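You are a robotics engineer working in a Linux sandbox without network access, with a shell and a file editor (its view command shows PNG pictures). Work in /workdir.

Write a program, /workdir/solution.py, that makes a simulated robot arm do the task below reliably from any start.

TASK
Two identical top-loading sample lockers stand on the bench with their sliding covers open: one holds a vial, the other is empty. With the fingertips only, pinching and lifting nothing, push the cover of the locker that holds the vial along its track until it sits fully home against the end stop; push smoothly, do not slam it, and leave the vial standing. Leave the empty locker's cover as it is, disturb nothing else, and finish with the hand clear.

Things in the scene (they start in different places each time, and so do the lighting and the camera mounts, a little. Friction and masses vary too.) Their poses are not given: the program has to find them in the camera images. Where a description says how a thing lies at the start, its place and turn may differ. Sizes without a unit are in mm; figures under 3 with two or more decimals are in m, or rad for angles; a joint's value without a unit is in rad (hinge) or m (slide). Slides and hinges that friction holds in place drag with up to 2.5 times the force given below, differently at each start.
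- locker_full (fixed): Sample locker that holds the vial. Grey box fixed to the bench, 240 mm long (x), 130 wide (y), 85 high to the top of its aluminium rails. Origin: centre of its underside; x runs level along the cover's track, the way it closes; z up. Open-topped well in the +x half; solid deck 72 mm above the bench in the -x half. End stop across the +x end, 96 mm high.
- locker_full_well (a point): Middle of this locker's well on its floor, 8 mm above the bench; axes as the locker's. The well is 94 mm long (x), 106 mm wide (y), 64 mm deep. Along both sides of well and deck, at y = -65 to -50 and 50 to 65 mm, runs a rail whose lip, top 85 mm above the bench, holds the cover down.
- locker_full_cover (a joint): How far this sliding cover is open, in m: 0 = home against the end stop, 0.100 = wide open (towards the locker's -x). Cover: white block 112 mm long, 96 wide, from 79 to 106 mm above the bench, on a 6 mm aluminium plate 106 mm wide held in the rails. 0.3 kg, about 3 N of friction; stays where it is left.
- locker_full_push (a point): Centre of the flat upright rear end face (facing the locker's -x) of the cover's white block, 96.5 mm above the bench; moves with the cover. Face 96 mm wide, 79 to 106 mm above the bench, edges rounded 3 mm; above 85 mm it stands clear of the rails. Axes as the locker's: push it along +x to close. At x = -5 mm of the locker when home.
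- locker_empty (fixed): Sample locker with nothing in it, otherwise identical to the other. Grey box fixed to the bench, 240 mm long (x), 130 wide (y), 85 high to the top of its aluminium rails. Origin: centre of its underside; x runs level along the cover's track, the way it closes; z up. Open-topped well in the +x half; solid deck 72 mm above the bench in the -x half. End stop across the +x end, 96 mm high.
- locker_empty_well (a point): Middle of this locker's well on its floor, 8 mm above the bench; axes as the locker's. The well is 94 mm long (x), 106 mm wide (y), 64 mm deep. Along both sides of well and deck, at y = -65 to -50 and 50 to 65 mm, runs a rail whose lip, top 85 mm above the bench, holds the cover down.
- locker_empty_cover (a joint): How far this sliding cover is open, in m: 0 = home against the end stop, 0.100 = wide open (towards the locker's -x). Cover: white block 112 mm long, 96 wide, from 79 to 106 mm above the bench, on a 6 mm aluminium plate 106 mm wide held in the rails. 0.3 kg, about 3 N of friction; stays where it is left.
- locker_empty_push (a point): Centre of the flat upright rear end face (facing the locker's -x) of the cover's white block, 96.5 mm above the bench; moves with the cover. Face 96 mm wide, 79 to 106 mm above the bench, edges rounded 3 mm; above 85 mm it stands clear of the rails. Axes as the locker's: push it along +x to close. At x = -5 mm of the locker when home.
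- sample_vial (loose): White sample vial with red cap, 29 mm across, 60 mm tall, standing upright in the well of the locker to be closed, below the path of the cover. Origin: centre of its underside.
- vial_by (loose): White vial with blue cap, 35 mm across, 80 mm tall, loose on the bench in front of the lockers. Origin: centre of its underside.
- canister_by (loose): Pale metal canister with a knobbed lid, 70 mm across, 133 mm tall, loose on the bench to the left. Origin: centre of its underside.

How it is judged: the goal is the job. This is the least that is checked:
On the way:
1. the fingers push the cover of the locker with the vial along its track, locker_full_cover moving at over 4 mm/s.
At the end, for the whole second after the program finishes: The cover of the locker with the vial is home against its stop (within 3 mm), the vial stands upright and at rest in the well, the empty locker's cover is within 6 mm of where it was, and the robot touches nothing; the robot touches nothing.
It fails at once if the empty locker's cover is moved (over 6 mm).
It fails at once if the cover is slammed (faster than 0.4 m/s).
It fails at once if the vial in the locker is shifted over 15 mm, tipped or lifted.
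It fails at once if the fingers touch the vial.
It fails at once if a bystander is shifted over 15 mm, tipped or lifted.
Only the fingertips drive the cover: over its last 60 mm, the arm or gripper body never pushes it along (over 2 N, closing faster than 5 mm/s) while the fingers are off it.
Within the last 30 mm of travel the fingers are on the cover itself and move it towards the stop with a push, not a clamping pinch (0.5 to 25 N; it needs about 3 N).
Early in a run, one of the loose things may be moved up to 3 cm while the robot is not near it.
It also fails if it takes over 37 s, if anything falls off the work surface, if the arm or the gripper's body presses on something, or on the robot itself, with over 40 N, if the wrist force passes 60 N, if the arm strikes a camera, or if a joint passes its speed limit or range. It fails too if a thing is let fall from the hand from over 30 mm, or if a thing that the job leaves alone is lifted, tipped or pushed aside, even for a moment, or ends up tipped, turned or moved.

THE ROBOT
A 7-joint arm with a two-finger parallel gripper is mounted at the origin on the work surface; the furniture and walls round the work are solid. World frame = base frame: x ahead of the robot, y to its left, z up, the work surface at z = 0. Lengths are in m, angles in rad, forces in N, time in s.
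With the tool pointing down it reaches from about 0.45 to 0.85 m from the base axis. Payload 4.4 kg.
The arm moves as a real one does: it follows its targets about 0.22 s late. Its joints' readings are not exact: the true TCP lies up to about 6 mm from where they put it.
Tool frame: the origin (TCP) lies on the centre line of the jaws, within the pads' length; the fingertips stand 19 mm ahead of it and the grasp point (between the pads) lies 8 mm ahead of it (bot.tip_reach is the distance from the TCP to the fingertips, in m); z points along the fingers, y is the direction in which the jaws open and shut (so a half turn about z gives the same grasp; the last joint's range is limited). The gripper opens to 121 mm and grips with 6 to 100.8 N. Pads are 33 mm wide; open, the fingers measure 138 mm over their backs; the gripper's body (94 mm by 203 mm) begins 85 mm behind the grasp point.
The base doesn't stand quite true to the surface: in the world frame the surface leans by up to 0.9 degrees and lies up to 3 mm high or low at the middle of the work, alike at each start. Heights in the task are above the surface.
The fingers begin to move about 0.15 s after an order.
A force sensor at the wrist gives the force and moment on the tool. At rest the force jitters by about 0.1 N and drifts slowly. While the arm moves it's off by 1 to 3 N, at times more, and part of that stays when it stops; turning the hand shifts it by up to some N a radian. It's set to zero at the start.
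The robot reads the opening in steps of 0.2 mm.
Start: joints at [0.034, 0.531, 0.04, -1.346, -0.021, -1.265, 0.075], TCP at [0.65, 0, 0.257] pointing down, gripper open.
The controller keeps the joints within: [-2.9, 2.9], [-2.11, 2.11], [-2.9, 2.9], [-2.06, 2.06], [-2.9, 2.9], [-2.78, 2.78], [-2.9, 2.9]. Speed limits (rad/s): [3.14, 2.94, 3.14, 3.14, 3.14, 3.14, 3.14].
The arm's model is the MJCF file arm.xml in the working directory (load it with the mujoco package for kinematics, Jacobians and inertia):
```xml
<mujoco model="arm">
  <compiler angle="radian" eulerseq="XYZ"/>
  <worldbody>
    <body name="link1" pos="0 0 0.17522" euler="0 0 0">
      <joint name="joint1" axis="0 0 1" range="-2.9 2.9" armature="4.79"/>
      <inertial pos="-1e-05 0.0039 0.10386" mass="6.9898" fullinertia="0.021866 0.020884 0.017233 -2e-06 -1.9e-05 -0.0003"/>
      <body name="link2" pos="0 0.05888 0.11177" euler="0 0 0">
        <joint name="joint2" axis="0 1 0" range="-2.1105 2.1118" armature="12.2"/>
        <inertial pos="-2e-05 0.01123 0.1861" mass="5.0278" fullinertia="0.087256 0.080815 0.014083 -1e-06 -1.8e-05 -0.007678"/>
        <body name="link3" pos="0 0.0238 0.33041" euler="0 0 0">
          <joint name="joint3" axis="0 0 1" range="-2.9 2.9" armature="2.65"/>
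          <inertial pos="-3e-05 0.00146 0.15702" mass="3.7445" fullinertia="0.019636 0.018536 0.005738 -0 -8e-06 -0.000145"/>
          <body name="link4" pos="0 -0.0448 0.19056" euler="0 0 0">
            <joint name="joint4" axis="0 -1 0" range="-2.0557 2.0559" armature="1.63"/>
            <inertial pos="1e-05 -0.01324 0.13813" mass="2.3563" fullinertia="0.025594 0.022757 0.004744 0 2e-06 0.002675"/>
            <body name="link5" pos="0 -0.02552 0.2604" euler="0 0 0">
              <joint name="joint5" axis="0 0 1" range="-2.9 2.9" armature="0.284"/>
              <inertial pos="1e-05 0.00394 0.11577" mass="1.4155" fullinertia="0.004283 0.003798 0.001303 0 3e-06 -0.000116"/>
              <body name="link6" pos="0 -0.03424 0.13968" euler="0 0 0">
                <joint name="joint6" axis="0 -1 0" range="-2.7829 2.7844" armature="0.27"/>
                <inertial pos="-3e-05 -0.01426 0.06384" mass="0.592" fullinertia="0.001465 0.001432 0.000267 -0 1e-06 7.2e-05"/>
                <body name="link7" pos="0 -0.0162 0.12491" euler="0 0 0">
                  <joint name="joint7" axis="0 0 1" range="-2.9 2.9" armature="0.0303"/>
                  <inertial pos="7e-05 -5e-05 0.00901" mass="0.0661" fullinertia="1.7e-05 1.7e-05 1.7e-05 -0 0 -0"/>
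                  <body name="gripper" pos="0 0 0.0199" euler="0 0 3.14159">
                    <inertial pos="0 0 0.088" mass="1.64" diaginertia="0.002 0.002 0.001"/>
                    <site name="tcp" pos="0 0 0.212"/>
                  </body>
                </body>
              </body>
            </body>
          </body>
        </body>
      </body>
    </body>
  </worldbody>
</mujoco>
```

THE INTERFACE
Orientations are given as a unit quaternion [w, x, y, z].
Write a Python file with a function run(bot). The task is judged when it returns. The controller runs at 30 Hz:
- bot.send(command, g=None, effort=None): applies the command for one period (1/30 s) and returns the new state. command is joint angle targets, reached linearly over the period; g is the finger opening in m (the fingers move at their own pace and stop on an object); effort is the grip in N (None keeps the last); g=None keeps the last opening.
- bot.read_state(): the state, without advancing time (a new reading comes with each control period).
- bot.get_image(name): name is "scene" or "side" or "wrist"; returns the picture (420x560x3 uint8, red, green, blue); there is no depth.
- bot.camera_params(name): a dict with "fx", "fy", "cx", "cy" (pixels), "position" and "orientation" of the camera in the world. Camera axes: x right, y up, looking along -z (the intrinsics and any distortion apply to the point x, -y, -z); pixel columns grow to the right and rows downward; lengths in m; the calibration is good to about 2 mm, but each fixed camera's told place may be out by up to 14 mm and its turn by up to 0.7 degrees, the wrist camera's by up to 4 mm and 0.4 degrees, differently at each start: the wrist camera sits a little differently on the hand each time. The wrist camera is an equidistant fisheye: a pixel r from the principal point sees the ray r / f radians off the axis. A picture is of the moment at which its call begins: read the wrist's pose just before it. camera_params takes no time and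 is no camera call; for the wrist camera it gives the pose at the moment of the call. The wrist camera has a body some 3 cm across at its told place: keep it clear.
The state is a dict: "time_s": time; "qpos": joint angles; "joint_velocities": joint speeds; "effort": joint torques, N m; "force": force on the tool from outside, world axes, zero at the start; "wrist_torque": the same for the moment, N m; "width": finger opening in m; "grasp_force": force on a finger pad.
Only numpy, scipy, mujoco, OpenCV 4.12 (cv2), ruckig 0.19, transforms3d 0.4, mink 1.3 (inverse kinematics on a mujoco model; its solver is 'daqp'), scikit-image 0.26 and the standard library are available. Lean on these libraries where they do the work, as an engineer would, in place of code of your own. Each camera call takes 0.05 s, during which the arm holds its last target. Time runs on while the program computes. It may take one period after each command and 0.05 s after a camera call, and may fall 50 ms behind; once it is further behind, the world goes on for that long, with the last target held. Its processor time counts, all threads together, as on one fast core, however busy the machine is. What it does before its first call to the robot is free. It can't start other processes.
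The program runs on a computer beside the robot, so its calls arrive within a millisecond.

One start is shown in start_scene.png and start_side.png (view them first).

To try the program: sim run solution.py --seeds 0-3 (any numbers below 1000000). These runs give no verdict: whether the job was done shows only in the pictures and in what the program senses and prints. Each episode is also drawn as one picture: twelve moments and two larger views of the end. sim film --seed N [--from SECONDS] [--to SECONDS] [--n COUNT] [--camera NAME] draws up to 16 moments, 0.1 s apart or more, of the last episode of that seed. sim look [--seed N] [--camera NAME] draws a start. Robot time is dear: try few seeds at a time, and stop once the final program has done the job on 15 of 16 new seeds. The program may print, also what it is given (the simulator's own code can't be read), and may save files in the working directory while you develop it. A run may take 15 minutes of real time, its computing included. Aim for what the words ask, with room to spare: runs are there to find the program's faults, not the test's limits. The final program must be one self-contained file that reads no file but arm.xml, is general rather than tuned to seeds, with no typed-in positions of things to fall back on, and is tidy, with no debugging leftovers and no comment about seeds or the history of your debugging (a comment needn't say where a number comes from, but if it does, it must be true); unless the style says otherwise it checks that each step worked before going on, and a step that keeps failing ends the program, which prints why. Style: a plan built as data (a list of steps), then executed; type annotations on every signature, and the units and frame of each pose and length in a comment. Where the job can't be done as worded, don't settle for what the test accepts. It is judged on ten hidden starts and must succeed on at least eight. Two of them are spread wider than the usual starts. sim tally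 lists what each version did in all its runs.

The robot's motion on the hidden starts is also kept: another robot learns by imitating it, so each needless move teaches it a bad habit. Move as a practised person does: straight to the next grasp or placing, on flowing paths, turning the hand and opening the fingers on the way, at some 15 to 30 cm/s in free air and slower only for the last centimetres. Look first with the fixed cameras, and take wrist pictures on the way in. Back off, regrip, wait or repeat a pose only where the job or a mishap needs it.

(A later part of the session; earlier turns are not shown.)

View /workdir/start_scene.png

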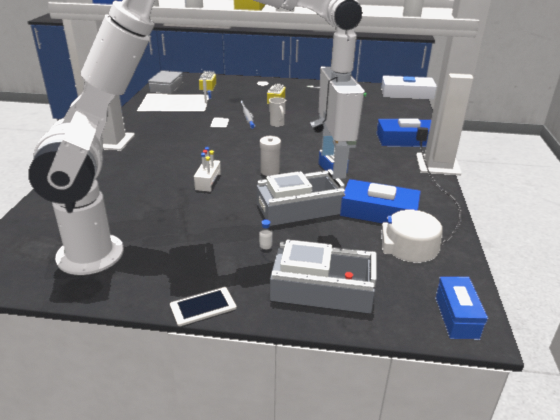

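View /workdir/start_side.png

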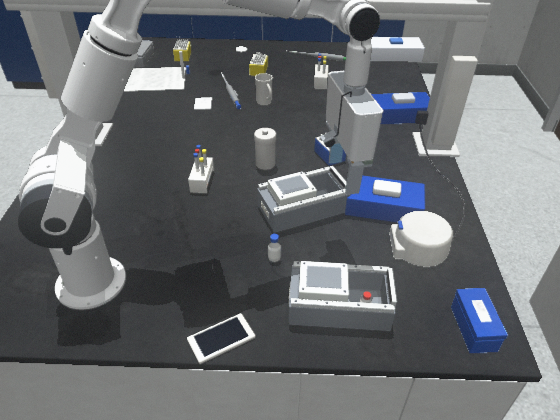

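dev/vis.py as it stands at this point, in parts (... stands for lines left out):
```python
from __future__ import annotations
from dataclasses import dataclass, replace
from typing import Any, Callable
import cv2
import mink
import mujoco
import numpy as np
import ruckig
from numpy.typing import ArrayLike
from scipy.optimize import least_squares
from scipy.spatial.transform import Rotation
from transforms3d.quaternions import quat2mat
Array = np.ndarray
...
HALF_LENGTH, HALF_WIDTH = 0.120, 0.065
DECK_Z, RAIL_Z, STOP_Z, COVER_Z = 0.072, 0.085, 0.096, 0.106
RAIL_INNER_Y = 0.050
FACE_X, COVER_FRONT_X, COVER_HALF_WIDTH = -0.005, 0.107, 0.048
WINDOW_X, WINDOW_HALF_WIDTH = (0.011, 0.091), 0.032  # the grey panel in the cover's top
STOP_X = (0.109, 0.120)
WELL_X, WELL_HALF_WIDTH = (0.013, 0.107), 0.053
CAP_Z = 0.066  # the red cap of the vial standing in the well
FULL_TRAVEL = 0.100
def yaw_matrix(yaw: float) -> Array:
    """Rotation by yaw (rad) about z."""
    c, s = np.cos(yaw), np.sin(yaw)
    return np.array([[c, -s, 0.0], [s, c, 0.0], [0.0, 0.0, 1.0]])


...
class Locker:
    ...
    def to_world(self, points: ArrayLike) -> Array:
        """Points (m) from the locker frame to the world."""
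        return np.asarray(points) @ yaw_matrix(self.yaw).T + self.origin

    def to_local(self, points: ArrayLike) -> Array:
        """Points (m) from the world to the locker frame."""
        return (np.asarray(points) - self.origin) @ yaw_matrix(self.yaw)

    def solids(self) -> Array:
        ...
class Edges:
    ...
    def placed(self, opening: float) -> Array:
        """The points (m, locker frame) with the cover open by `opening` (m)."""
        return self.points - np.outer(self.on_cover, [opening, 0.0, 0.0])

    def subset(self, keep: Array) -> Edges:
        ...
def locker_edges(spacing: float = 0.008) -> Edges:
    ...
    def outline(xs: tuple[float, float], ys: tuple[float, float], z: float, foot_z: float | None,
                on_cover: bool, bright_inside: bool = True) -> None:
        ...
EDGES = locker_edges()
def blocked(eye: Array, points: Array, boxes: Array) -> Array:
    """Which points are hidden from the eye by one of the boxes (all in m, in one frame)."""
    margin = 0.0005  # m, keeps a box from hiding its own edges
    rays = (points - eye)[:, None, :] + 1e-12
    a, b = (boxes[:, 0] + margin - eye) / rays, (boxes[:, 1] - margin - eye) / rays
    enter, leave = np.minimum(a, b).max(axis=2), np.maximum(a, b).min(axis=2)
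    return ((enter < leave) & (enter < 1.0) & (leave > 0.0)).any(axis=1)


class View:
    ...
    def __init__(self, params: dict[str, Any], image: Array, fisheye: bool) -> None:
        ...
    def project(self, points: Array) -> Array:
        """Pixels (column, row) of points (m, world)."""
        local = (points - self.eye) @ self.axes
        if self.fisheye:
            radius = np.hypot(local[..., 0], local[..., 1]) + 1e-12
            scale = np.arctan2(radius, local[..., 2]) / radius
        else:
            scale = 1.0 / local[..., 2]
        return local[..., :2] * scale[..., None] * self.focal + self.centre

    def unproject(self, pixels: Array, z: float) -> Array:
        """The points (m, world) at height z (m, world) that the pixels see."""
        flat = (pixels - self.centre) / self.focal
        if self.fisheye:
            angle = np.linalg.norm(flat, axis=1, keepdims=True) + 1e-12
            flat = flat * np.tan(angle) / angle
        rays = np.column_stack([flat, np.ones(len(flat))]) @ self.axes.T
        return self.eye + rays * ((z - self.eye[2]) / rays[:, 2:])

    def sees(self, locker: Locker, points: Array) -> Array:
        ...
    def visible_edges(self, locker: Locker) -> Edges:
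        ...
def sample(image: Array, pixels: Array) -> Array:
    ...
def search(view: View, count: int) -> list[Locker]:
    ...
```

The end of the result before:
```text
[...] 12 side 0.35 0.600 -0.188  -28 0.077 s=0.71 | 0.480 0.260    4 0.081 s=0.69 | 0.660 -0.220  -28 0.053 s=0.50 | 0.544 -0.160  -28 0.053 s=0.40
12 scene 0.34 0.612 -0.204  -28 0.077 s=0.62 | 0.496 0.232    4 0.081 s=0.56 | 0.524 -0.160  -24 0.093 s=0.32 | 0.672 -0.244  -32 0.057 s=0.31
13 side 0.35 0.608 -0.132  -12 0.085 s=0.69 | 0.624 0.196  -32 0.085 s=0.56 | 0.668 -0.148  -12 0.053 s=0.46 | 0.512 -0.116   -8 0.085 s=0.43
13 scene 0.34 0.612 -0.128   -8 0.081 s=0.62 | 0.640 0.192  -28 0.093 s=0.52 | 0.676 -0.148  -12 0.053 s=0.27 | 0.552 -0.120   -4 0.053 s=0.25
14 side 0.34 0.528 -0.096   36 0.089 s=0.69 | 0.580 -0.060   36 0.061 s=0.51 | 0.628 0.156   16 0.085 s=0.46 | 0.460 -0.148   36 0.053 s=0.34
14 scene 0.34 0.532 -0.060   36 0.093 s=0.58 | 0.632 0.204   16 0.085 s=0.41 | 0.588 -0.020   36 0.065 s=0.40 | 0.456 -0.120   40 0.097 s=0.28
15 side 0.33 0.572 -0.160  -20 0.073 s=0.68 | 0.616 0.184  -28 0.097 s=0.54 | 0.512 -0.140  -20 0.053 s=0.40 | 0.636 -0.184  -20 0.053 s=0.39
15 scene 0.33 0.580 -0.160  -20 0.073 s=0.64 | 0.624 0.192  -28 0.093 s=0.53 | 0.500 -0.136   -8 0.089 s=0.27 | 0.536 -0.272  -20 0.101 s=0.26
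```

```bash
cd /workdir; cat > solution.py <<'E'
"""Close the sliding cover of the sample locker that holds the vial.

The fixed cameras find both lockers and the vial's red cap. The wrist camera refines the locker's
pose on the way in. The shut fingertips go down behind the cover and push it until the wrist feels
the end stop; a last wrist picture confirms that the cover is home.

Units are m, rad, s and N. "World" is the robot's base frame. The "locker frame" has its origin at
the centre of the locker's underside, x along the track the way the cover closes, and z up.
"""
from __future__ import annotations

from dataclasses import dataclass
from typing import Any

import cv2
import mink
import mujoco
import numpy as np
import ruckig
from numpy.typing import ArrayLike
from scipy.optimize import least_squares
from scipy.spatial.transform import Rotation
from transforms3d.quaternions import quat2mat

Array = np.ndarray


class StepFailed(Exception):
    """A step did not do what it should; the message says why."""


# ------------------------------------------------------------------------------------------------
# The locker
# ------------------------------------------------------------------------------------------------
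# Lengths in m, locker frame; those of the cover with the cover home.
HALF_LENGTH, HALF_WIDTH = 0.120, 0.065
DECK_Z, RAIL_Z, STOP_Z, COVER_Z = 0.072, 0.085, 0.096, 0.106
RAIL_INNER_Y = 0.050
FACE_X, COVER_FRONT_X, COVER_HALF_WIDTH = -0.005, 0.107, 0.048
PANEL_X, PANEL_HALF_WIDTH = (0.011, 0.091), 0.032  # the grey panel in the cover's top
STOP_X = (0.109, 0.120)
WELL_X, WELL_HALF_WIDTH = (0.013, 0.107), 0.053
CAP_Z = 0.066  # the red cap of a vial standing in the well


def yaw_matrix(yaw: float) -> Array:
    """Rotation by yaw (rad) about z."""
    c, s = np.cos(yaw), np.sin(yaw)
    return np.array([[c, -s, 0.0], [s, c, 0.0], [0.0, 0.0, 1.0]])


@dataclass(frozen=True)
class Locker:
    origin: Array  # m, world
    yaw: float  # rad, about world z
    opening: float  # m along the track, 0 = cover home

    @property
    def track(self) -> Array:
        """Unit vector (world) along which the cover closes."""
        return yaw_matrix(self.yaw)[:, 0]

    def to_world(self, points: ArrayLike) -> Array:
        """Points (m) from the locker frame to the world."""
        return np.asarray(points) @ yaw_matrix(self.yaw).T + self.origin

    def to_local(self, points: ArrayLike) -> Array:
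        """Points (m) from the world to the locker frame."""
        return (np.asarray(points) - self.origin) @ yaw_matrix(self.yaw)

    def solids(self) -> Array:
        """Cover, side walls and end stop as boxes [lower corner, upper corner] (m, locker frame)."""
        return np.array([
            [[FACE_X - self.opening, -COVER_HALF_WIDTH, DECK_Z],
             [COVER_FRONT_X - self.opening, COVER_HALF_WIDTH, COVER_Z]],
            [[-HALF_LENGTH, RAIL_INNER_Y, 0.0], [HALF_LENGTH, HALF_WIDTH, RAIL_Z]],
            [[-HALF_LENGTH, -HALF_WIDTH, 0.0], [HALF_LENGTH, -RAIL_INNER_Y, RAIL_Z]],
            [[STOP_X[0], -RAIL_INNER_Y, 0.0], [STOP_X[1], RAIL_INNER_Y, STOP_Z]]])


@dataclass(frozen=True)
class Edges:
    """Points along the borders of the locker's bright top faces."""
    points: Array  # m, locker frame, cover home
    to_bright: Array  # level unit vectors across the border towards its bright side, locker frame
    on_cover: Array  # whether the point moves with the cover
    outline: Array  # whether the border is sharp only where it is seen against the background

    def placed(self, opening: float) -> Array:
        """The points (m, locker frame) with the cover open by `opening` (m)."""
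        return self.points - np.outer(self.on_cover, [opening, 0.0, 0.0])

    def subset(self, keep: Array) -> Edges:
        return Edges(self.points[keep], self.to_bright[keep], self.on_cover[keep], self.outline[keep])


def locker_edges(spacing: float) -> Edges:
    """Sample the borders of the rails, the end stop, the cover and its panel every `spacing` m."""
    faces = [  # x range, y range, height (m, locker frame), moves with the cover, is bright
        ((-HALF_LENGTH, HALF_LENGTH), (RAIL_INNER_Y, HALF_WIDTH), RAIL_Z, False, True),
        ((-HALF_LENGTH, HALF_LENGTH), (-HALF_WIDTH, -RAIL_INNER_Y), RAIL_Z, False, True),
        (STOP_X, (-RAIL_INNER_Y, RAIL_INNER_Y), STOP_Z, False, True),
        ((FACE_X, COVER_FRONT_X), (-COVER_HALF_WIDTH, COVER_HALF_WIDTH), COVER_Z, True, True),
        (PANEL_X, (-PANEL_HALF_WIDTH, PANEL_HALF_WIDTH), COVER_Z, True, False)]
    rows = []
    for (x0, x1), (y0, y1), z, on_cover, bright in faces:
        corners = np.array([[x0, y0, z], [x1, y0, z], [x1, y1, z], [x0, y1, z]])
        for start, end in zip(corners, np.roll(corners, -1, axis=0)):
            length = np.linalg.norm(end - start)
            inward = np.cross([0.0, 0.0, 1.0], end - start) / length
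            for point in np.linspace(start, end, max(2, round(length / spacing)) + 2)[1:-1]:
                rows.append((point, inward if bright else -inward, on_cover, bright))
    return Edges(*(np.array(column) for column in zip(*rows)))


EDGES = locker_edges(spacing=0.008)


# ------------------------------------------------------------------------------------------------
# Seeing
# ------------------------------------------------------------------------------------------------
MIN_MATCH = 0.35  # score (at most 1) below which a search result is not a locker
MIN_SUPPORT = 0.6  # share of the visible edge points that a good fit puts on edges in the picture


def blocked(eye: Array, points: Array, boxes: Array) -> Array:
    """Which points are hidden from the eye by one of the boxes (all in m, in one frame)."""
    margin = 0.0005  # m, keeps a box from hiding its own edges
    rays = (points - eye)[:, None, :] + 1e-12
    low, high = (boxes[:, 0] + margin - eye) / rays, (boxes[:, 1] - margin - eye) / rays
    enter, leave = np.minimum(low, high).max(axis=2), np.maximum(low, high).min(axis=2)
    return ((enter < leave) & (enter < 1.0) & (leave > 0.0)).any(axis=1)


@dataclass(frozen=True)
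class Hand:
    """Where the gripper is when a picture is taken."""
    tip: Array  # m, world: midway between the fingertips
    axes: Array  # the tool's axes as columns, world
    width: float  # m, finger opening

    def hides(self, eye: Array, points: Array) -> Array:
        """Which points the gripper hides from the eye (both in m, world)."""
        inner, outer = self.width / 2 - 0.003, self.width / 2 + 0.025
        boxes = np.array([  # m, tool axes, from the fingertips: the body and the two fingers
            [[-0.050, -0.105, -0.200], [0.050, 0.105, -0.093]],
            [[-0.019, inner, -0.096], [0.019, outer, 0.003]],
            [[-0.019, -outer, -0.096], [0.019, -inner, 0.003]]])
        return blocked((eye - self.tip) @ self.axes, (points - self.tip) @ self.axes, boxes)


class View:
    """One picture, with its camera and the gripper's pose at that moment."""

    def __init__(self, camera: dict[str, Any], image: Array, fisheye: bool, hand: Hand) -> None:
        self.eye = np.asarray(camera["position"])  # m, world
        self.axes = quat2mat(camera["orientation"]) * [1.0, -1.0, -1.0]  # right, down, ahead; world
        self.focal = np.array([camera["fx"], camera["fy"]])  # px
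        self.centre = np.array([camera["cx"], camera["cy"]])  # px
        self.image, self.fisheye, self.hand = image, fisheye, hand
        # A pixel's darkest channel sets white apart from both dark and coloured things.
        darkest = np.minimum(np.minimum(image[..., 0], image[..., 1]), image[..., 2])
        self.whiteness = cv2.GaussianBlur(darkest.astype(np.float32), (0, 0), 0.6)

    def project(self, points: Array) -> Array:
        """Pixels (column, row) of points (m, world)."""
        local = (points - self.eye) @ self.axes
        if self.fisheye:
            radius = np.hypot(local[..., 0], local[..., 1]) + 1e-12
            scale = np.arctan2(radius, local[..., 2]) / radius
        else:
            scale = 1.0 / local[..., 2]
        return local[..., :2] * scale[..., None] * self.focal + self.centre

    def unproject(self, pixels: Array, z: float) -> Array:
        """The points (m, world) at height z (m, world) that the pixels see."""
        flat = (pixels - self.centre) / self.focal
        if self.fisheye:
            angle = np.linalg.norm(flat, axis=1, keepdims=True) + 1e-12
            flat = flat * np.tan(angle) / angle
        rays = np.column_stack([flat, np.ones(len(flat))]) @ self.axes.T
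        return self.eye + rays * ((z - self.eye[2]) / rays[:, 2:])

    def whiteness_at(self, pixels: Array) -> Array:
        """Whiteness (0 to 255) at a two-dimensional array of pixels (column, row)."""
        return cv2.remap(self.whiteness, pixels.astype(np.float32), None, cv2.INTER_LINEAR,
                         borderMode=cv2.BORDER_REPLICATE)

    def sees(self, locker: Locker, points: Array) -> Array:
        """Which points (m, locker frame) are in the picture, hidden by neither locker nor gripper."""
        world = locker.to_world(points)
        pixels = self.project(world)
        inside = ((pixels > 4) & (pixels < np.array(self.image.shape[1::-1]) - 5)).all(axis=1)
        hidden = blocked(locker.to_local(self.eye), points, locker.solids())
        return inside & ~hidden & ~self.hand.hides(self.eye, world)

    def sharp_edges(self, locker: Locker) -> Edges:
        """The locker's edge points that should show as a step in brightness."""
        points = EDGES.placed(locker.opening)
        far_side = np.sum((locker.to_local(self.eye) - points) * EDGES.to_bright, axis=1) > 0.0
        return EDGES.subset((far_side | ~EDGES.outline) & self.sees(locker, points))


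def search_lockers(view: View) -> list[Locker]:
    """The two best matches of the locker's edges in the arm's workspace, the right-hand one first."""
    cell, half_kernel, slack = 0.005, 32, 8  # m; cells; cells of room for the cover's travel
    usual_opening = 0.085  # m
    xs, ys = np.arange(0.12, 1.06, cell), np.arange(-0.66, 0.66, cell)  # m, world
    grid = np.stack(np.meshgrid(xs, ys), axis=-1)
    layers = []
    for on_cover, z in ((False, RAIL_Z), (True, COVER_Z)):
        plan_view = view.whiteness_at(view.project(np.dstack([grid, np.full(grid.shape[:2], z)])))
        plan_view = cv2.GaussianBlur(np.log(plan_view + 30.0), (0, 0), 0.6)  # evens out shadows
        slope = np.dstack(np.gradient(plan_view)[::-1])
        layers.append((on_cover, z, slope / (np.linalg.norm(slope, axis=2, keepdims=True) + 0.1)))

    rim = half_kernel + slack
    centres = grid[rim:-rim, rim:-rim]  # m, world: the candidate origins
    rows, columns = centres.shape[:2]
    middle = np.array([xs.mean(), ys.mean(), 0.0])  # m, world
    best, best_yaw, best_opening = np.zeros((3, rows, columns))
    for yaw in np.radians(np.arange(-75, 76, 5)):
        template = Locker(middle, yaw, usual_opening)
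        sight = template.to_local(view.eye) - EDGES.placed(usual_opening)
        edges = EDGES.subset(((np.sum(sight * EDGES.to_bright, axis=1) > 0.0) | ~EDGES.outline)
                             & ~blocked(template.to_local(view.eye), EDGES.placed(usual_opening), template.solids()))
        scores = []
        for on_cover, z, slope in layers:
            part = edges.subset(edges.on_cover == on_cover)
            spots = view.unproject(view.project(template.to_world(part.placed(usual_opening))), z)
            at = np.round((spots - middle)[:, :2] / cell).astype(int) + half_kernel
            kernel = np.zeros((2 * half_kernel + 1, 2 * half_kernel + 1, 2), np.float32)
            np.add.at(kernel, (at[:, 1], at[:, 0]), (part.to_bright @ yaw_matrix(yaw).T)[:, :2])
            scores.append(cv2.matchTemplate(slope, kernel, cv2.TM_CCORR) / len(edges.points))
        for opening in np.arange(0.050, 0.101, cell):
            dx, dy = slack + np.round((usual_opening - opening) * template.track[:2] / cell).astype(int)
            total = scores[0][slack:-slack, slack:-slack] + scores[1][dy:dy + rows, dx:dx + columns]
            better = total > best
            best[better], best_yaw[better], best_opening[better] = total[better], yaw, opening

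    found = []
    while len(found) < 2 and best.max() > MIN_MATCH:
        peak = np.unravel_index(best.argmax(), best.shape)
        locker = Locker(np.append(centres[peak], 0.0), best_yaw[peak], best_opening[peak])
        found.append(locker)
        apart = np.abs((centres - centres[peak]) @ yaw_matrix(locker.yaw)[:2, :2])
        best[(apart[..., 0] < 1.7 * HALF_LENGTH) & (apart[..., 1] < 2.0 * HALF_WIDTH)] = 0.0
    return sorted(found, key=lambda item: item.origin[1])


def measure_edges(view: View, locker: Locker, reach: float) -> tuple[Edges, Array, Array, int]:
    """Look within `reach` px across each of the locker's edges for a step in brightness.

    Returns the edges found, their pixels, their normals in the picture and the number sought.
    """
    edges = view.sharp_edges(locker)
    if len(edges.points) < 30:
        raise StepFailed("too little of the locker is in view")
    points = edges.placed(locker.opening)
    pixels = view.project(locker.to_world(points))
    along = view.project(locker.to_world(points + 0.001 * np.cross([0, 0, 1], edges.to_bright))) - pixels
    normals = np.column_stack([-along[:, 1], along[:, 0]]) / np.linalg.norm(along, axis=1, keepdims=True)
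    step = 0.5  # px
    offsets = np.arange(-reach - step, reach + 1.5 * step, step)
    rise = np.gradient(view.whiteness_at(pixels[:, None] + offsets[:, None] * normals[:, None]), step, axis=1)
    peaks = (rise[:, 1:-1] >= rise[:, :-2]) & (rise[:, 1:-1] > rise[:, 2:]) & (rise[:, 1:-1] > 4.0)
    merit = peaks * np.sqrt(np.abs(rise[:, 1:-1])) * np.exp(-0.5 * (offsets[1:-1] / reach) ** 2)
    found = np.flatnonzero(peaks.any(axis=1))
    index = merit[found].argmax(axis=1) + 1
    before, at, after = (rise[found, index + k] for k in (-1, 0, 1))
    shift = offsets[index] + step * 0.5 * (before - after) / (before - 2.0 * at + after)
    return edges.subset(found), pixels[found] + shift[:, None] * normals[found], normals[found], len(points)


def fit_locker(view: View, guess: Locker, reaches: tuple[float, ...]) -> tuple[Locker, float]:
    """Pull the locker's edges onto those in the picture, one round for each reach (px).

    Returns the locker and the share of its visible edge points that lie on an edge.
    """
    def unpack(values: Array) -> Locker:
        return Locker(values[:3], values[3], values[4])

    def misfit(values: Array) -> Array:
        locker = unpack(values)
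        gaps = np.sum((view.project(locker.to_world(edges.placed(locker.opening))) - pixels) * normals, axis=1)
        return np.concatenate([gaps, (values - prior) / spread])

    prior = np.array([*guess.origin, guess.yaw, guess.opening])
    # m, m, m, rad, m; only the wrist camera is near enough to tell the height from the size.
    spread = np.array([0.03, 0.03, 0.005 if view.fisheye else 0.0001, 0.1, 0.02])
    values = prior
    for reach in reaches:
        edges, pixels, normals, sought = measure_edges(view, unpack(values), reach)
        values = least_squares(misfit, values, loss="cauchy", f_scale=reach / 4, x_scale=spread, max_nfev=6).x
    return unpack(values), np.count_nonzero(np.abs(misfit(values)[:-5]) < 1.2) / sought


def align_locker(view: View, guess: Locker) -> Locker:
    """Shift the guess by up to 45 mm along each level axis to where its edges match best."""
    edges = view.sharp_edges(guess)
    cell, span = 0.0015, 30  # m; cells
    xs, ys = cell * np.arange(-120, 121), cell * np.arange(-80, 81)  # m, locker frame
    grid = np.stack(np.meshgrid(xs, ys), axis=-1)
    points = guess.to_world(np.dstack([grid, np.full(grid.shape[:2], RAIL_Z)]))
    plan_view = cv2.GaussianBlur(np.log(view.whiteness_at(view.project(points)) + 30.0), (0, 0), 1.2)
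    slope = np.dstack(np.gradient(plan_view)[::-1])
    slope /= np.linalg.norm(slope, axis=2, keepdims=True) + 0.05
    rails = edges.subset(~edges.on_cover)
    cover = edges.subset(edges.on_cover)
    spots = guess.to_local(view.unproject(view.project(guess.to_world(edges.placed(guess.opening))),
                                          guess.origin[2] + RAIL_Z))
    kernel = np.zeros((len(ys) - 2 * span, len(xs) - 2 * span, 2), np.float32)
    at = np.round((spots[:, :2] - [xs[span], ys[span]]) / cell).astype(int)
    inside = ((at >= 0) & (at < kernel.shape[1::-1])).all(axis=1)
    np.add.at(kernel, (at[inside, 1], at[inside, 0]), edges.to_bright[inside, :2])
    shift = np.array(cv2.minMaxLoc(cv2.matchTemplate(slope, kernel, cv2.TM_CCORR))[3]) - span
    return Locker(guess.to_world([*(cell * shift), 0.0]), guess.yaw, guess.opening)


def cap_pixels(view: View, locker: Locker) -> int:
    """The number of red pixels at the cap's height in the locker's well."""
    hsv = cv2.cvtColor(view.image, cv2.COLOR_RGB2HSV)
    red = cv2.inRange(hsv, (0, 130, 50), (8, 255, 255)) | cv2.inRange(hsv, (172, 130, 50), (180, 255, 255))
    x, y, _ = locker.to_local(view.unproject(np.argwhere(red)[:, ::-1], locker.origin[2] + CAP_Z)).T
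    return np.count_nonzero((x > WELL_X[0]) & (x < WELL_X[1]) & (np.abs(y) < WELL_HALF_WIDTH + 0.01))


def well_in_view(view: View, locker: Locker) -> float:
    """The share of the places where a cap could be that the view sees."""
    xs, ys = np.meshgrid(np.linspace(0.035, 0.090, 8), np.linspace(-0.035, 0.035, 8))  # m, locker frame
    return view.sees(locker, np.column_stack([xs.ravel(), ys.ravel(), np.full(xs.size, CAP_Z)])).mean()
E
cd dev; cat > t2.py <<'E'
import pickle,time,sys
sys.path.insert(0,'..')
from solution import *
cv2.setNumThreads(1)
D=[pickle.load(open(f's{i}.pkl','rb')) for i in range(16)]
hand=Hand(np.array([.65,0,.238]),np.diag([-1.,1,-1]),.121)
fm=lambda l:'%.3f %.3f %.3f %5.1f %.3f'%(*l.origin,np.degrees(l.yaw),l.opening)
for i,d in enumerate(D):
  for n in('side','scene'):
    v=View(*d[n],False,hand); t=time.process_time(); f=search_lockers(v); t1=time.process_time()
    r=[fit_locker(v,l,(3,2,2)) for l in f];t2=time.process_time()
    print(i,n.ljust(5),'%.2f %.3f'%(t1-t,t2-t1),' | '.join(fm(l)+' sup %.2f cap %3d vis %.2f'%(s,cap_pixels(v,l),well_in_view(v,l)) for l,s in r))
E
python t2.py
```

```text
0 side  0.23 0.016 0.591 -0.235 -0.000   8.3 0.091 sup 0.99 cap  48 vis 1.00 | 0.601 0.173 -0.000  -5.3 0.078 sup 0.80 cap   0 vis 0.78
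0 scene 0.23 0.014 0.598 -0.220 0.000   9.3 0.093 sup 0.98 cap  46 vis 0.81 | 0.605 0.196 -0.000  -4.2 0.078 sup 0.76 cap   0 vis 0.69
1 side  0.23 0.015 0.534 -0.099 -0.000  18.9 0.089 sup 0.92 cap   0 vis 0.89 | 0.604 0.162 -0.000 -30.3 0.071 sup 0.94 cap  32 vis 0.88
1 scene 0.23 0.014 0.551 -0.073 0.000  18.7 0.093 sup 0.94 cap   0 vis 0.73 | 0.624 0.194 0.000 -31.0 0.075 sup 0.99 cap  22 vis 0.75
2 side  0.22 0.015 0.557 -0.111 -0.000  -9.7 0.086 sup 0.98 cap  43 vis 0.88 | 0.601 0.249 -0.000 -25.6 0.087 sup 0.96 cap   0 vis 0.88
2 scene 0.22 0.016 0.547 -0.111 -0.000  -9.1 0.085 sup 0.94 cap  36 vis 0.88 | 0.587 0.250 -0.000 -25.3 0.087 sup 0.98 cap   0 vis 0.75
3 side  0.22 0.015 0.616 -0.096 -0.000 -41.1 0.083 sup 0.86 cap   0 vis 0.88 | 0.564 0.186 -0.000 -19.1 0.089 sup 0.88 cap  31 vis 0.88
3 scene 0.22 0.013 0.600 -0.092 0.000 -41.3 0.084 sup 0.86 cap   0 vis 0.88 | 0.550 0.193 -0.000 -19.7 0.090 sup 0.90 cap  20 vis 0.75
4 side  0.22 0.014 0.554 -0.180 0.000 -27.7 0.098 sup 0.98 cap  58 vis 1.00 | 0.629 0.197 0.000 -28.0 0.098 sup 1.00 cap   0 vis 0.88
4 scene 0.22 0.014 0.553 -0.189 -0.000 -27.4 0.096 sup 0.96 cap  50 vis 0.88 | 0.623 0.176 -0.000 -27.3 0.094 sup 0.97 cap   0 vis 0.75
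5 side  0.22 0.014 0.603 -0.067 -0.000 -17.1 0.096 sup 0.95 cap   0 vis 0.88 | 0.639 0.166 -0.000 -25.9 0.095 sup 1.00 cap  29 vis 0.72
5 scene 0.22 0.014 0.601 -0.052 -0.000 -16.9 0.099 sup 0.98 cap   0 vis 0.88 | 0.632 0.183 -0.000 -25.6 0.093 sup 0.99 cap  24 vis 0.75
6 side  0.22 0.014 0.567 -0.060 -0.000 -20.1 0.094 sup 0.97 cap   0 vis 0.88 | 0.619 0.182 -0.000  -7.2 0.100 sup 0.99 cap  23 vis 0.88
6 scene 0.22 0.015 0.557 -0.055 -0.000 -19.5 0.095 sup 0.99 cap   0 vis 0.88 | 0.602 0.189 0.000  -6.3 0.096 sup 0.93 cap   8 vis 0.75
7 side  0.22 0.013 0.565 -0.042 -0.000  -1.1 0.083 sup 0.95 cap  28 vis 0.78 | 0.604 0.199 -0.000  21.1 0.085 sup 0.97 cap   0 vis 0.59
7 scene 0.22 0.013 0.570 -0.044 -0.000  -1.9 0.083 sup 0.97 cap  24 vis 0.69 | 0.612 0.198 -0.000  20.4 0.085 sup 0.97 cap   0 vis 0.42
8 side  0.22 0.015 0.625 -0.162 -0.000 -18.6 0.093 sup 0.96 cap   0 vis 0.88 | 0.556 0.145 -0.000  21.8 0.075 sup 0.99 cap  16 vis 0.48
8 scene 0.23 0.014 0.638 -0.153 -0.000 -17.2 0.093 sup 0.96 cap   0 vis 0.88 | 0.569 0.149 -0.000  23.0 0.077 sup 0.99 cap  12 vis 0.42
9 side  0.22 0.013 0.511 -0.175 -0.000  17.5 0.092 sup 0.97 cap  44 vis 0.91 | 0.626 0.173 -0.000  27.0 0.100 sup 0.96 cap   0 vis 0.70
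9 scene 0.23 0.015 0.522 -0.159 0.000  17.6 0.097 sup 0.97 cap  47 vis 0.80 | 0.640 0.200 0.000  27.7 0.103 sup 1.00 cap   0 vis 0.61
10 side  0.22 0.013 0.561 -0.071 -0.000 -22.9 0.078 sup 1.00 cap  45 vis 0.88 | 0.531 0.226 -0.000   8.8 0.081 sup 0.84 cap   0 vis 0.70
10 scene 0.23 0.014 0.577 -0.067 0.000 -23.0 0.080 sup 1.00 cap  27 vis 0.88 | 0.550 0.233 0.000   9.3 0.085 sup 0.84 cap   0 vis 0.62
11 side  0.22 0.013 0.508 -0.067 0.000   0.7 0.076 sup 0.85 cap   0 vis 0.69 | 0.477 0.176 -0.000 -36.5 0.080 sup 0.87 cap  28 vis 0.88
11 scene 0.23 0.014 0.485 -0.090 -0.000   0.1 0.074 sup 0.85 cap   0 vis 0.70 | 0.455 0.147 -0.000 -36.7 0.075 sup 0.83 cap  27 vis 0.67
12 side  0.23 0.013 0.600 -0.188 -0.000 -28.2 0.078 sup 0.96 cap  47 vis 1.00 | 0.479 0.261 -0.000   5.0 0.081 sup 0.99 cap   0 vis 0.80
12 scene 0.22 0.015 0.609 -0.205 -0.000 -28.1 0.075 sup 0.95 cap  25 vis 0.88 | 0.497 0.234 -0.000   4.8 0.081 sup 0.98 cap   0 vis 0.69
13 side  0.23 0.013 0.606 -0.133 -0.000 -10.5 0.083 sup 0.99 cap  45 vis 0.88 | 0.633 0.189 -0.000 -31.1 0.096 sup 0.95 cap   0 vis 0.81
13 scene 0.22 0.014 0.613 -0.131 -0.000  -9.3 0.083 sup 0.96 cap  42 vis 0.88 | 0.637 0.191 -0.000 -30.0 0.093 sup 0.98 cap   0 vis 0.75
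14 side  0.22 0.015 0.528 -0.097 -0.000  36.4 0.089 sup 0.99 cap   0 vis 0.77 | 0.624 0.156 -0.000  14.2 0.081 sup 0.82 cap   0 vis 0.58
14 scene 0.22 0.014 0.532 -0.060 0.000  36.8 0.094 sup 1.00 cap   0 vis 0.58 | 0.629 0.203 0.000  15.1 0.082 sup 0.84 cap   0 vis 0.45
15 side  0.22 0.014 0.569 -0.159 -0.000 -20.0 0.070 sup 0.96 cap   0 vis 0.77 | 0.619 0.180 -0.000 -28.5 0.100 sup 0.94 cap  20 vis 0.88
15 scene 0.22 0.015 0.579 -0.159 -0.000 -19.6 0.072 sup 0.98 cap   0 vis 0.88 | 0.626 0.190 -0.000 -28.3 0.097 sup 0.99 cap   4 vis 0.75
```

```bash
cd /workdir; python - <<'E'
s=open('solution.py').read()
s=s.replace("""    rails = edges.subset(~edges.on_cover)
    cover = edges.subset(edges.on_cover)
""","")
s+='''

# ------------------------------------------------------------------------------------------------
# Moving
# ------------------------------------------------------------------------------------------------
# A "pose" is [x, y, z, yaw]: the point midway between the fingertips (m, world) and the hand's
# turn about the vertical (rad; 0 = wrist camera towards world +x, jaws opening along y).
PERIOD = 1.0 / 30.0  # s
ACCELERATION, JERK = 0.8, 5.0  # m/s^2, m/s^3
TURN_LEVER = 0.25  # m/rad: a turn of the hand takes as long as a move of this length
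TCP_TO_WRIST = 0.357  # m along the tool's z
MIN_WRIST_RADIUS = 0.475  # m from the base axis; nearer in, the elbow comes close to its limit
MAX_JOINT_SPEED = 1.8  # rad/s
GRIP = 10.0  # N, holds the fingers shut


@dataclass
class Stroke:
    """One straight, jerk-limited displacement. Strokes that overlap add up to a flowing path."""
    shift: Array  # of the pose: m and rad, world
    profile: ruckig.Trajectory  # the share of the shift done, over time
    elapsed: float = 0.0  # s

    def remainder(self) -> Array:
        """The part of the shift (m and rad, world) still to come."""
        return self.shift * (1.0 - self.profile.at_time(min(self.elapsed, self.profile.duration))[0][0])


class Arm:
    """Drives the shut fingertips along strokes, with the hand pointing down."""

    def __init__(self, bot: Any) -> None:
        self.model = mujoco.MjModel.from_xml_path("arm.xml")
        self.commanded, self.measured = mink.Configuration(self.model), mink.Configuration(self.model)
        self.reach_task = mink.FrameTask("tcp", "site", position_cost=1.0, orientation_cost=0.5)
        self.posture_task = mink.PostureTask(self.model, cost=[0.0, 0.0, 0.02, 0.0, 0.0, 0.0, 0.0])
        self.limits = [mink.ConfigurationLimit(self.model, min_distance_from_limits=0.03)]
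        self.bot = bot
        self.state = bot.read_state()
        self.commanded.update(self.state["qpos"])
        self.posture_task.set_target(self.state["qpos"])
        hand = self.hand()
        self.goal = np.append(hand.tip, np.arctan2(-hand.axes[1, 0], -hand.axes[0, 0]))  # pose
        self.strokes: list[Stroke] = []
        self.forces = [np.asarray(self.state["force"])]  # N, world: one for each period

    def hand(self) -> Hand:
        """The gripper as the joints now read."""
        self.measured.update(self.state["qpos"])
        tcp = self.measured.get_transform_frame_to_world("tcp", "site")
        axes = tcp.rotation().as_matrix()
        return Hand(tcp.translation() + self.bot.tip_reach * axes[:, 2], axes, self.state["width"])

    def view(self, camera: str) -> View:
        self.state = self.bot.read_state()
        hand, params = self.hand(), self.bot.camera_params(camera)
        return View(params, self.bot.get_image(camera), camera == "wrist", hand)

    def force(self, periods: int) -> Array:
        """The mean force on the tool (N, world) over the last few periods."""
        return np.mean(self.forces[-periods:], axis=0)

    def axes_at(self, pose: Array) -> Array:
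        """The tool's axes (world) for a pose: straight down, but leaning in where it is near the base."""
        radius, soft = np.hypot(*pose[:2]), 0.01  # m
        shortfall = soft * np.logaddexp(0.0, (MIN_WRIST_RADIUS - radius) / soft)  # m
        lean = np.arcsin(shortfall / (TCP_TO_WRIST + self.bot.tip_reach))  # rad
        tilt = Rotation.from_rotvec(lean * np.array([-pose[1], pose[0], 0.0]) / radius)
        return tilt.as_matrix() @ yaw_matrix(pose[3]) @ np.diag([-1.0, 1.0, -1.0])

    def head_for(self, pose: Array, speed: float) -> None:
        """Start a stroke from the present goal to a new pose at up to `speed` (m/s)."""
        shift = pose - self.goal
        length = max(np.linalg.norm(shift[:3]), TURN_LEVER * abs(shift[3]), 1e-4)  # m
        request = ruckig.InputParameter(1)
        request.current_position, request.target_position = [0.0], [1.0]
        request.max_velocity = [speed / length]
        request.max_acceleration, request.max_jerk = [ACCELERATION / length], [JERK / length]
        profile = ruckig.Trajectory(1)
        ruckig.Ruckig(1).calculate(request, profile)
        self.strokes.append(Stroke(shift, profile))
        self.goal = pose

    def remainder(self) -> Array:
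        """From the commanded pose to the goal (m and rad, world)."""
        return sum((stroke.remainder() for stroke in self.strokes), np.zeros(4))

    def halt(self) -> None:
        """Drop all strokes and hold the fingertips where they are now."""
        self.goal = np.append(self.hand().tip, (self.goal - self.remainder())[3])
        self.strokes = []

    def tick(self) -> None:
        """Follow the strokes for one control period."""
        for stroke in self.strokes:
            stroke.elapsed += PERIOD
        self.strokes = [stroke for stroke in self.strokes if stroke.elapsed < stroke.profile.duration]
        pose = self.goal - self.remainder()
        axes = self.axes_at(pose)
        self.reach_task.set_target(mink.SE3.from_rotation_and_translation(
            mink.SO3.from_matrix(axes), pose[:3] - self.bot.tip_reach * axes[:, 2]))
        before = self.commanded.q
        for _ in range(3):
            self.commanded.integrate_inplace(mink.solve_ik(
                self.commanded, [self.reach_task, self.posture_task], PERIOD, "daqp", 1e-6, limits=self.limits), PERIOD)
        change = self.commanded.q - before
        self.commanded.update(before + change / max(1.0, np.abs(change).max() / (MAX_JOINT_SPEED * PERIOD)))
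        self.state = self.bot.send(self.commanded.q, g=0.0, effort=GRIP)
        self.forces.append(np.asarray(self.state["force"]))


# ------------------------------------------------------------------------------------------------
# The steps
# ------------------------------------------------------------------------------------------------
PAD_HALF_WIDTH = 0.0165  # m, from the fingers' centre line to the edge that pushes
PUSH_Z, HOVER_Z = 0.090, 0.160  # m, locker frame: the fingertips' height when pushing and when travelling
HOME_TOLERANCE = 0.002  # m of opening
MIN_CAP_PIXELS = 4


@dataclass
class Job:
    """What the steps share."""
    arm: Arm
    lockers: list[Locker]  # the one that holds the vial, or is the likelier to, comes first
    vial_seen: bool = False

    def pose_behind_cover(self, opening: float, gap: float, z: float) -> Array:
        """The pose with the fingers `gap` behind the cover when open by `opening`, at height z (m, locker frame)."""
        locker = self.lockers[0]
        pose = np.append(locker.to_world([FACE_X - opening - gap - PAD_HALF_WIDTH, 0.0, z]), locker.yaw)
        overhang = -self.arm.axes_at(pose)[:, 2] @ locker.track * (COVER_Z - PUSH_Z)  # m, of a leaning finger
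        pose[:3] -= max(overhang, 0.0) * locker.track
        return pose


@dataclass(frozen=True)
class Survey:
    """Find the lockers with the fixed cameras, and the red cap with those and the wrist camera."""

    def run(self, job: Job) -> None:
        views = [job.arm.view(name) for name in ("side", "scene", "wrist")]
        sightings = []
        for view in views[:2]:
            fits = [fit_locker(view, guess, (3.0, 2.0, 2.0)) for guess in search_lockers(view)]
            if len(fits) == 2 and min(support for _, support in fits) > MIN_SUPPORT:
                sightings.append((view, [locker for locker, _ in fits]))
        if not sightings:
            raise StepFailed("neither fixed camera shows two lockers")
        ranked = []
        for index in range(2):
            seen = [(view, pair[index]) for view, pair in sightings
                    if np.linalg.norm(pair[index].origin - sightings[0][1][index].origin) < 0.09]
            locker = Locker(np.mean([item.origin for _, item in seen], axis=0),
                            np.mean([item.yaw for _, item in seen]), np.mean([item.opening for _, item in seen]))
            seen.append((views[2], locker))
            red = sum(cap_pixels(view, item) for view, item in seen)
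            unseen = 1.0 - max(well_in_view(view, item) for view, item in seen)
            ranked.append((red if red >= MIN_CAP_PIXELS else 0, unseen, locker))
        ranked.sort(key=lambda item: item[:2], reverse=True)
        job.lockers = [locker for _, _, locker in ranked]
        job.vial_seen = ranked[0][0] > 0


@dataclass(frozen=True)
class FindHiddenVial:
    """If no camera has seen the vial yet, look down into the wells with the wrist camera."""
    tip: tuple[float, float, float]  # m, locker frame: puts the wrist camera over the well
    speed: float  # m/s

    def run(self, job: Job) -> None:
        for _ in job.lockers:
            if job.vial_seen:
                return
            locker = job.lockers[0]
            job.arm.head_for(np.append(locker.to_world(self.tip), locker.yaw), self.speed)
            follow(job.arm, blend=0.002)
            job.vial_seen = cap_pixels(job.arm.view("wrist"), locker) >= MIN_CAP_PIXELS
            if not job.vial_seen:
                job.lockers.reverse()
        if not job.vial_seen:
            raise StepFailed("neither well shows a red cap")


def follow(arm: Arm, blend: float, max_force: float = 15.0) -> None:
    """Go on until the command is within `blend` (m) of the goal; stop if the force changes by `max_force` (N)."""
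    rest = arm.force(5)
    while arm.strokes and np.linalg.norm(arm.remainder()[:3]) >= blend:
        arm.tick()
        if np.linalg.norm(arm.force(2) - rest) > max_force:
            arm.halt()
            raise StepFailed("the hand met something on its way")


@dataclass(frozen=True)
class Move:
    """Take the fingertips to a place behind the cover."""
    gap: float  # m along the track, from the fingers to the cover's rear face
    z: float  # m, locker frame
    speed: float  # m/s
    blend: float  # m short of the place at which the next step begins

    def run(self, job: Job) -> None:
        job.arm.head_for(job.pose_behind_cover(job.lockers[0].opening, self.gap, self.z), self.speed)
        follow(job.arm, self.blend)


@dataclass(frozen=True)
class Look:
    """Measure the locker with the wrist camera, on the move."""
    coarse: bool  # whether the locker may still be some centimetres from where it is thought to be

    def run(self, job: Job) -> None:
        view, guess = job.arm.view("wrist"), job.lockers[0]
        locker, support = fit_locker(view, align_locker(view, guess) if self.coarse else guess, (8.0, 4.0, 2.0))
        if support < MIN_SUPPORT:
            raise StepFailed(f"the wrist picture does not match the locker ({support:.0%} of its edges)")
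        job.lockers[0] = locker


@dataclass(frozen=True)
class Push:
    """Slide the cover along, then ease it onto the end stop until the force rises."""
    speed: float  # m/s
    creep_speed: float  # m/s
    margin: float  # m before and beyond the expected home that are covered at the creep speed
    stop_force: float  # N above the sliding friction that mean the end stop
    max_force: float  # N

    def run(self, job: Job) -> None:
        arm, locker = job.arm, job.lockers[0]
        rest = arm.force(5)
        home = job.pose_behind_cover(0.0, 0.0, PUSH_Z)
        arm.head_for(job.pose_behind_cover(0.0, self.margin, PUSH_Z), self.speed)
        follow(arm, blend=0.001, max_force=self.max_force)
        arm.head_for(job.pose_behind_cover(0.0, -self.margin, PUSH_Z), self.creep_speed)
        while arm.strokes:
            arm.tick()
            resistance = -(np.array(arm.forces[-12:]) - rest) @ locker.track  # N
            if resistance[-1] > min(np.median(resistance) + self.stop_force, self.max_force):
                break
        arm.halt()
        job.lockers[0] = Locker(locker.origin, locker.yaw, 0.0)


@dataclass(frozen=True)
class ConfirmHome:
    def run(self, job: Job) -> None:
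        if job.lockers[0].opening > HOME_TOLERANCE:
            raise StepFailed(f"the cover is still {1000 * job.lockers[0].opening:.1f} mm open")


PLAN = [
    Survey(),
    FindHiddenVial(tip=(0.0, 0.0, 0.19), speed=0.25),
    Move(gap=0.014, z=HOVER_Z, speed=0.28, blend=0.03),
    Look(coarse=True),
    Move(gap=0.014, z=HOVER_Z, speed=0.2, blend=0.025),
    Move(gap=0.014, z=PUSH_Z, speed=0.15, blend=0.03),
    Look(coarse=False),
    Move(gap=0.014, z=PUSH_Z, speed=0.15, blend=0.002),
    Push(speed=0.08, creep_speed=0.012, margin=0.008, stop_force=4.0, max_force=18.0),
    Move(gap=0.012, z=PUSH_Z, speed=0.15, blend=0.008),
    Move(gap=0.012, z=HOVER_Z, speed=0.2, blend=0.0),
    Look(coarse=False),
    ConfirmHome(),
]


def run(bot: Any) -> None:
    cv2.setNumThreads(1)
    job = Job(Arm(bot), [])
    for step in PLAN:
        step.run(job)
'''
open('solution.py','w').write(s)
E
cat > dev/wrap.py <<'E'
import sys,pickle,time,traceback
import numpy as np
sys.path.insert(0,'/workdir')
import solution as S
class Spy:
    def __init__(s,b): s.b=b; s.log=[]; s.pics=[]; s.tip_reach=b.tip_reach
    def send(s,q,**k):
        st=s.b.send(q,**k); s.log.append((np.array(q),st)); return st
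    def read_state(s): return s.b.read_state()
    def camera_params(s,n): return s.b.camera_params(n)
    def get_image(s,n):
        st=s.b.read_state(); p=s.b.camera_params(n); im=s.b.get_image(n); s.pics.append((n,p,im,st)); return im
def run(bot):
    spy=Spy(bot); ev=[]; fits=[]
    of=S.fit_locker
    def ff(v,g,r):
        o=of(v,g,r)
        if v.fisheye:
            l=o[0]; fits.append((len(spy.pics)-1,l.origin,l.yaw,l.opening,o[1],v.hand.tip,v.hand.axes,v.hand.width,(g.origin,g.yaw,g.opening)))
            print('   wrist t=%.2f'%spy.pics[-1][3]['time_s'],np.round(l.origin*1e3,1),'yaw %.2f open %.1f sup %.2f'%(np.degrees(l.yaw),l.opening*1e3,o[1]),'tip',np.round(l.to_local(v.hand.tip)*1e3,1))
        return o
    S.fit_locker=ff
    for c in {type(x) for x in S.PLAN}:
        def mk(c,o):
            def r(self,job):
                ev.append((c.__name__,bot.read_state()['time_s'])); o(self,job)
                if c.__name__=='Survey': l=job.lockers[0]; print('   survey',np.round(l.origin*1e3,1),'yaw %.2f open %.1f'%(np.degrees(l.yaw),l.opening*1e3),job.vial_seen)
            return r
        c.run=mk(c,c.run)
    try: S.run(spy)
    except Exception: print(traceback.format_exc())
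    print('  ',' '.join('%s@%.2f'%e for e in ev))
    f=f'/workdir/dev/log_{time.time_ns()}.pkl'; print('  ',f)
    pickle.dump(dict(log=spy.log,pics=spy.pics,ev=ev,fits=fits),open(f,'wb'))
E
sim run dev/wrap.py --seeds 1-2
```

```text
seed 1: ran (4.92 s, 0.48 s of it while the program computed)
  peaks (forces smoothed over 0.04 s; joint_speed as a share of its limit): {'wrist_N': 0.82, 'joint_speed': 0.54}
  printed:
       survey [ 594.4 -227.4   -0. ] yaw 8.77 open 92.2 True
    Traceback (most recent call last):
      File "/workdir/dev/wrap.py", line 30, in run
        try: S.run(spy)
             ~~~~~^^^^^
      File "/workdir/solution.py", line 603, in run
        step.run(job)
        ~~~~~~~~^^^^^
      File "/workdir/dev/wrap.py", line 26, in r
        ev.append((c.__name__,bot.read_state()['time_s'])); o(self,job)
                                                            ~^^^^^^^^^^
      File "/workdir/solution.py", line 544, in run
        locker, support = fit_locker(view, align_locker(view, guess) if self.coarse else guess, (8.0, 4.0, 2.0))
                          ~~~~~~~~~~^^^^^^^^^^^^^^^^^^^^^^^^^^^^^^^^^^^^^^^^^^^^^^^^^^^^^^^^^^^^^^^^^^^^^^^^^^^^
      File "/workdir/dev/wrap.py", line 17, in ff
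        o=of(v,g,r)
      File "/workdir/solution.py", line 293, in fit_locker
        edges, pixels, normals, sought = measure_edges(view, unpack(values), reach)
                                         ~~~~~~~~~~~~~^^^^^^^^^^^^^^^^^^^^^^^^^^^^^
      File "/workdir/solution.py", line 258, in measure_edges
        raise StepFailed("too little of the locker is in view")
    solution.StepFailed: too little of the locker is in view
    
       Survey@0.00 FindHiddenVial@0.63 Move@0.63 Look@3.57
       /workdir/dev/log_1799218462551849597.pkl
seed 2: ran (4.53 s, 0.49 s of it while the program computed)
  peaks (forces smoothed over 0.04 s; joint_speed as a share of its limit): {'wrist_N': 0.97, 'joint_speed': 0.3}
  printed:
       survey [557.4 189.5  -0. ] yaw -19.36 open 89.5 True
    Traceback (most recent call last):
      File "/workdir/dev/wrap.py", line 30, in run
        try: S.run(spy)
             ~~~~~^^^^^
      File "/workdir/solution.py", line 603, in run
        step.run(job)
        ~~~~~~~~^^^^^
      File "/workdir/dev/wrap.py", line 26, in r
        ev.append((c.__name__,bot.read_state()['time_s'])); o(self,job)
                                                            ~^^^^^^^^^^
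      File "/workdir/solution.py", line 544, in run
        locker, support = fit_locker(view, align_locker(view, guess) if self.coarse else guess, (8.0, 4.0, 2.0))
                          ~~~~~~~~~~^^^^^^^^^^^^^^^^^^^^^^^^^^^^^^^^^^^^^^^^^^^^^^^^^^^^^^^^^^^^^^^^^^^^^^^^^^^^
      File "/workdir/dev/wrap.py", line 17, in ff
        o=of(v,g,r)
      File "/workdir/solution.py", line 293, in fit_locker
        edges, pixels, normals, sought = measure_edges(view, unpack(values), reach)
                                         ~~~~~~~~~~~~~^^^^^^^^^^^^^^^^^^^^^^^^^^^^^
      File "/workdir/solution.py", line 258, in measure_edges
        raise StepFailed("too little of the locker is in view")
    solution.StepFailed: too little of the locker is in view
    
       Survey@0.00 FindHiddenVial@0.64 Move@0.64 Look@3.17
       /workdir/dev/log_1799218462909990683.pkl
seed 1 drawn, picture: /workdir/pics/film_18_1.png
seed 2 drawn, picture: /workdir/pics/film_18_2.png
2 run
```

```bash
cd /workdir; wc -l solution.py; python - <<'E'
import mujoco,numpy as np
m=mujoco.MjModel.from_xml_path('arm.xml');d=mujoco.MjData(m);d.qpos[:]=[0.034, 0.531, 0.04, -1.346, -0.021, -1.265, 0.075];mujoco.mj_forward(m,d);print(d.site_xpos,d.site_xmat.reshape(3,3).round(3))
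E
```

View /workdir/pics/film_18_1.png

```text
603 solution.py
[[ 6.49883413e-01 -2.12959367e-04  2.57535032e-01]] [[ 1. -0. -0.]
 [-0. -1.  0.]
 [-0. -0. -1.]]
```

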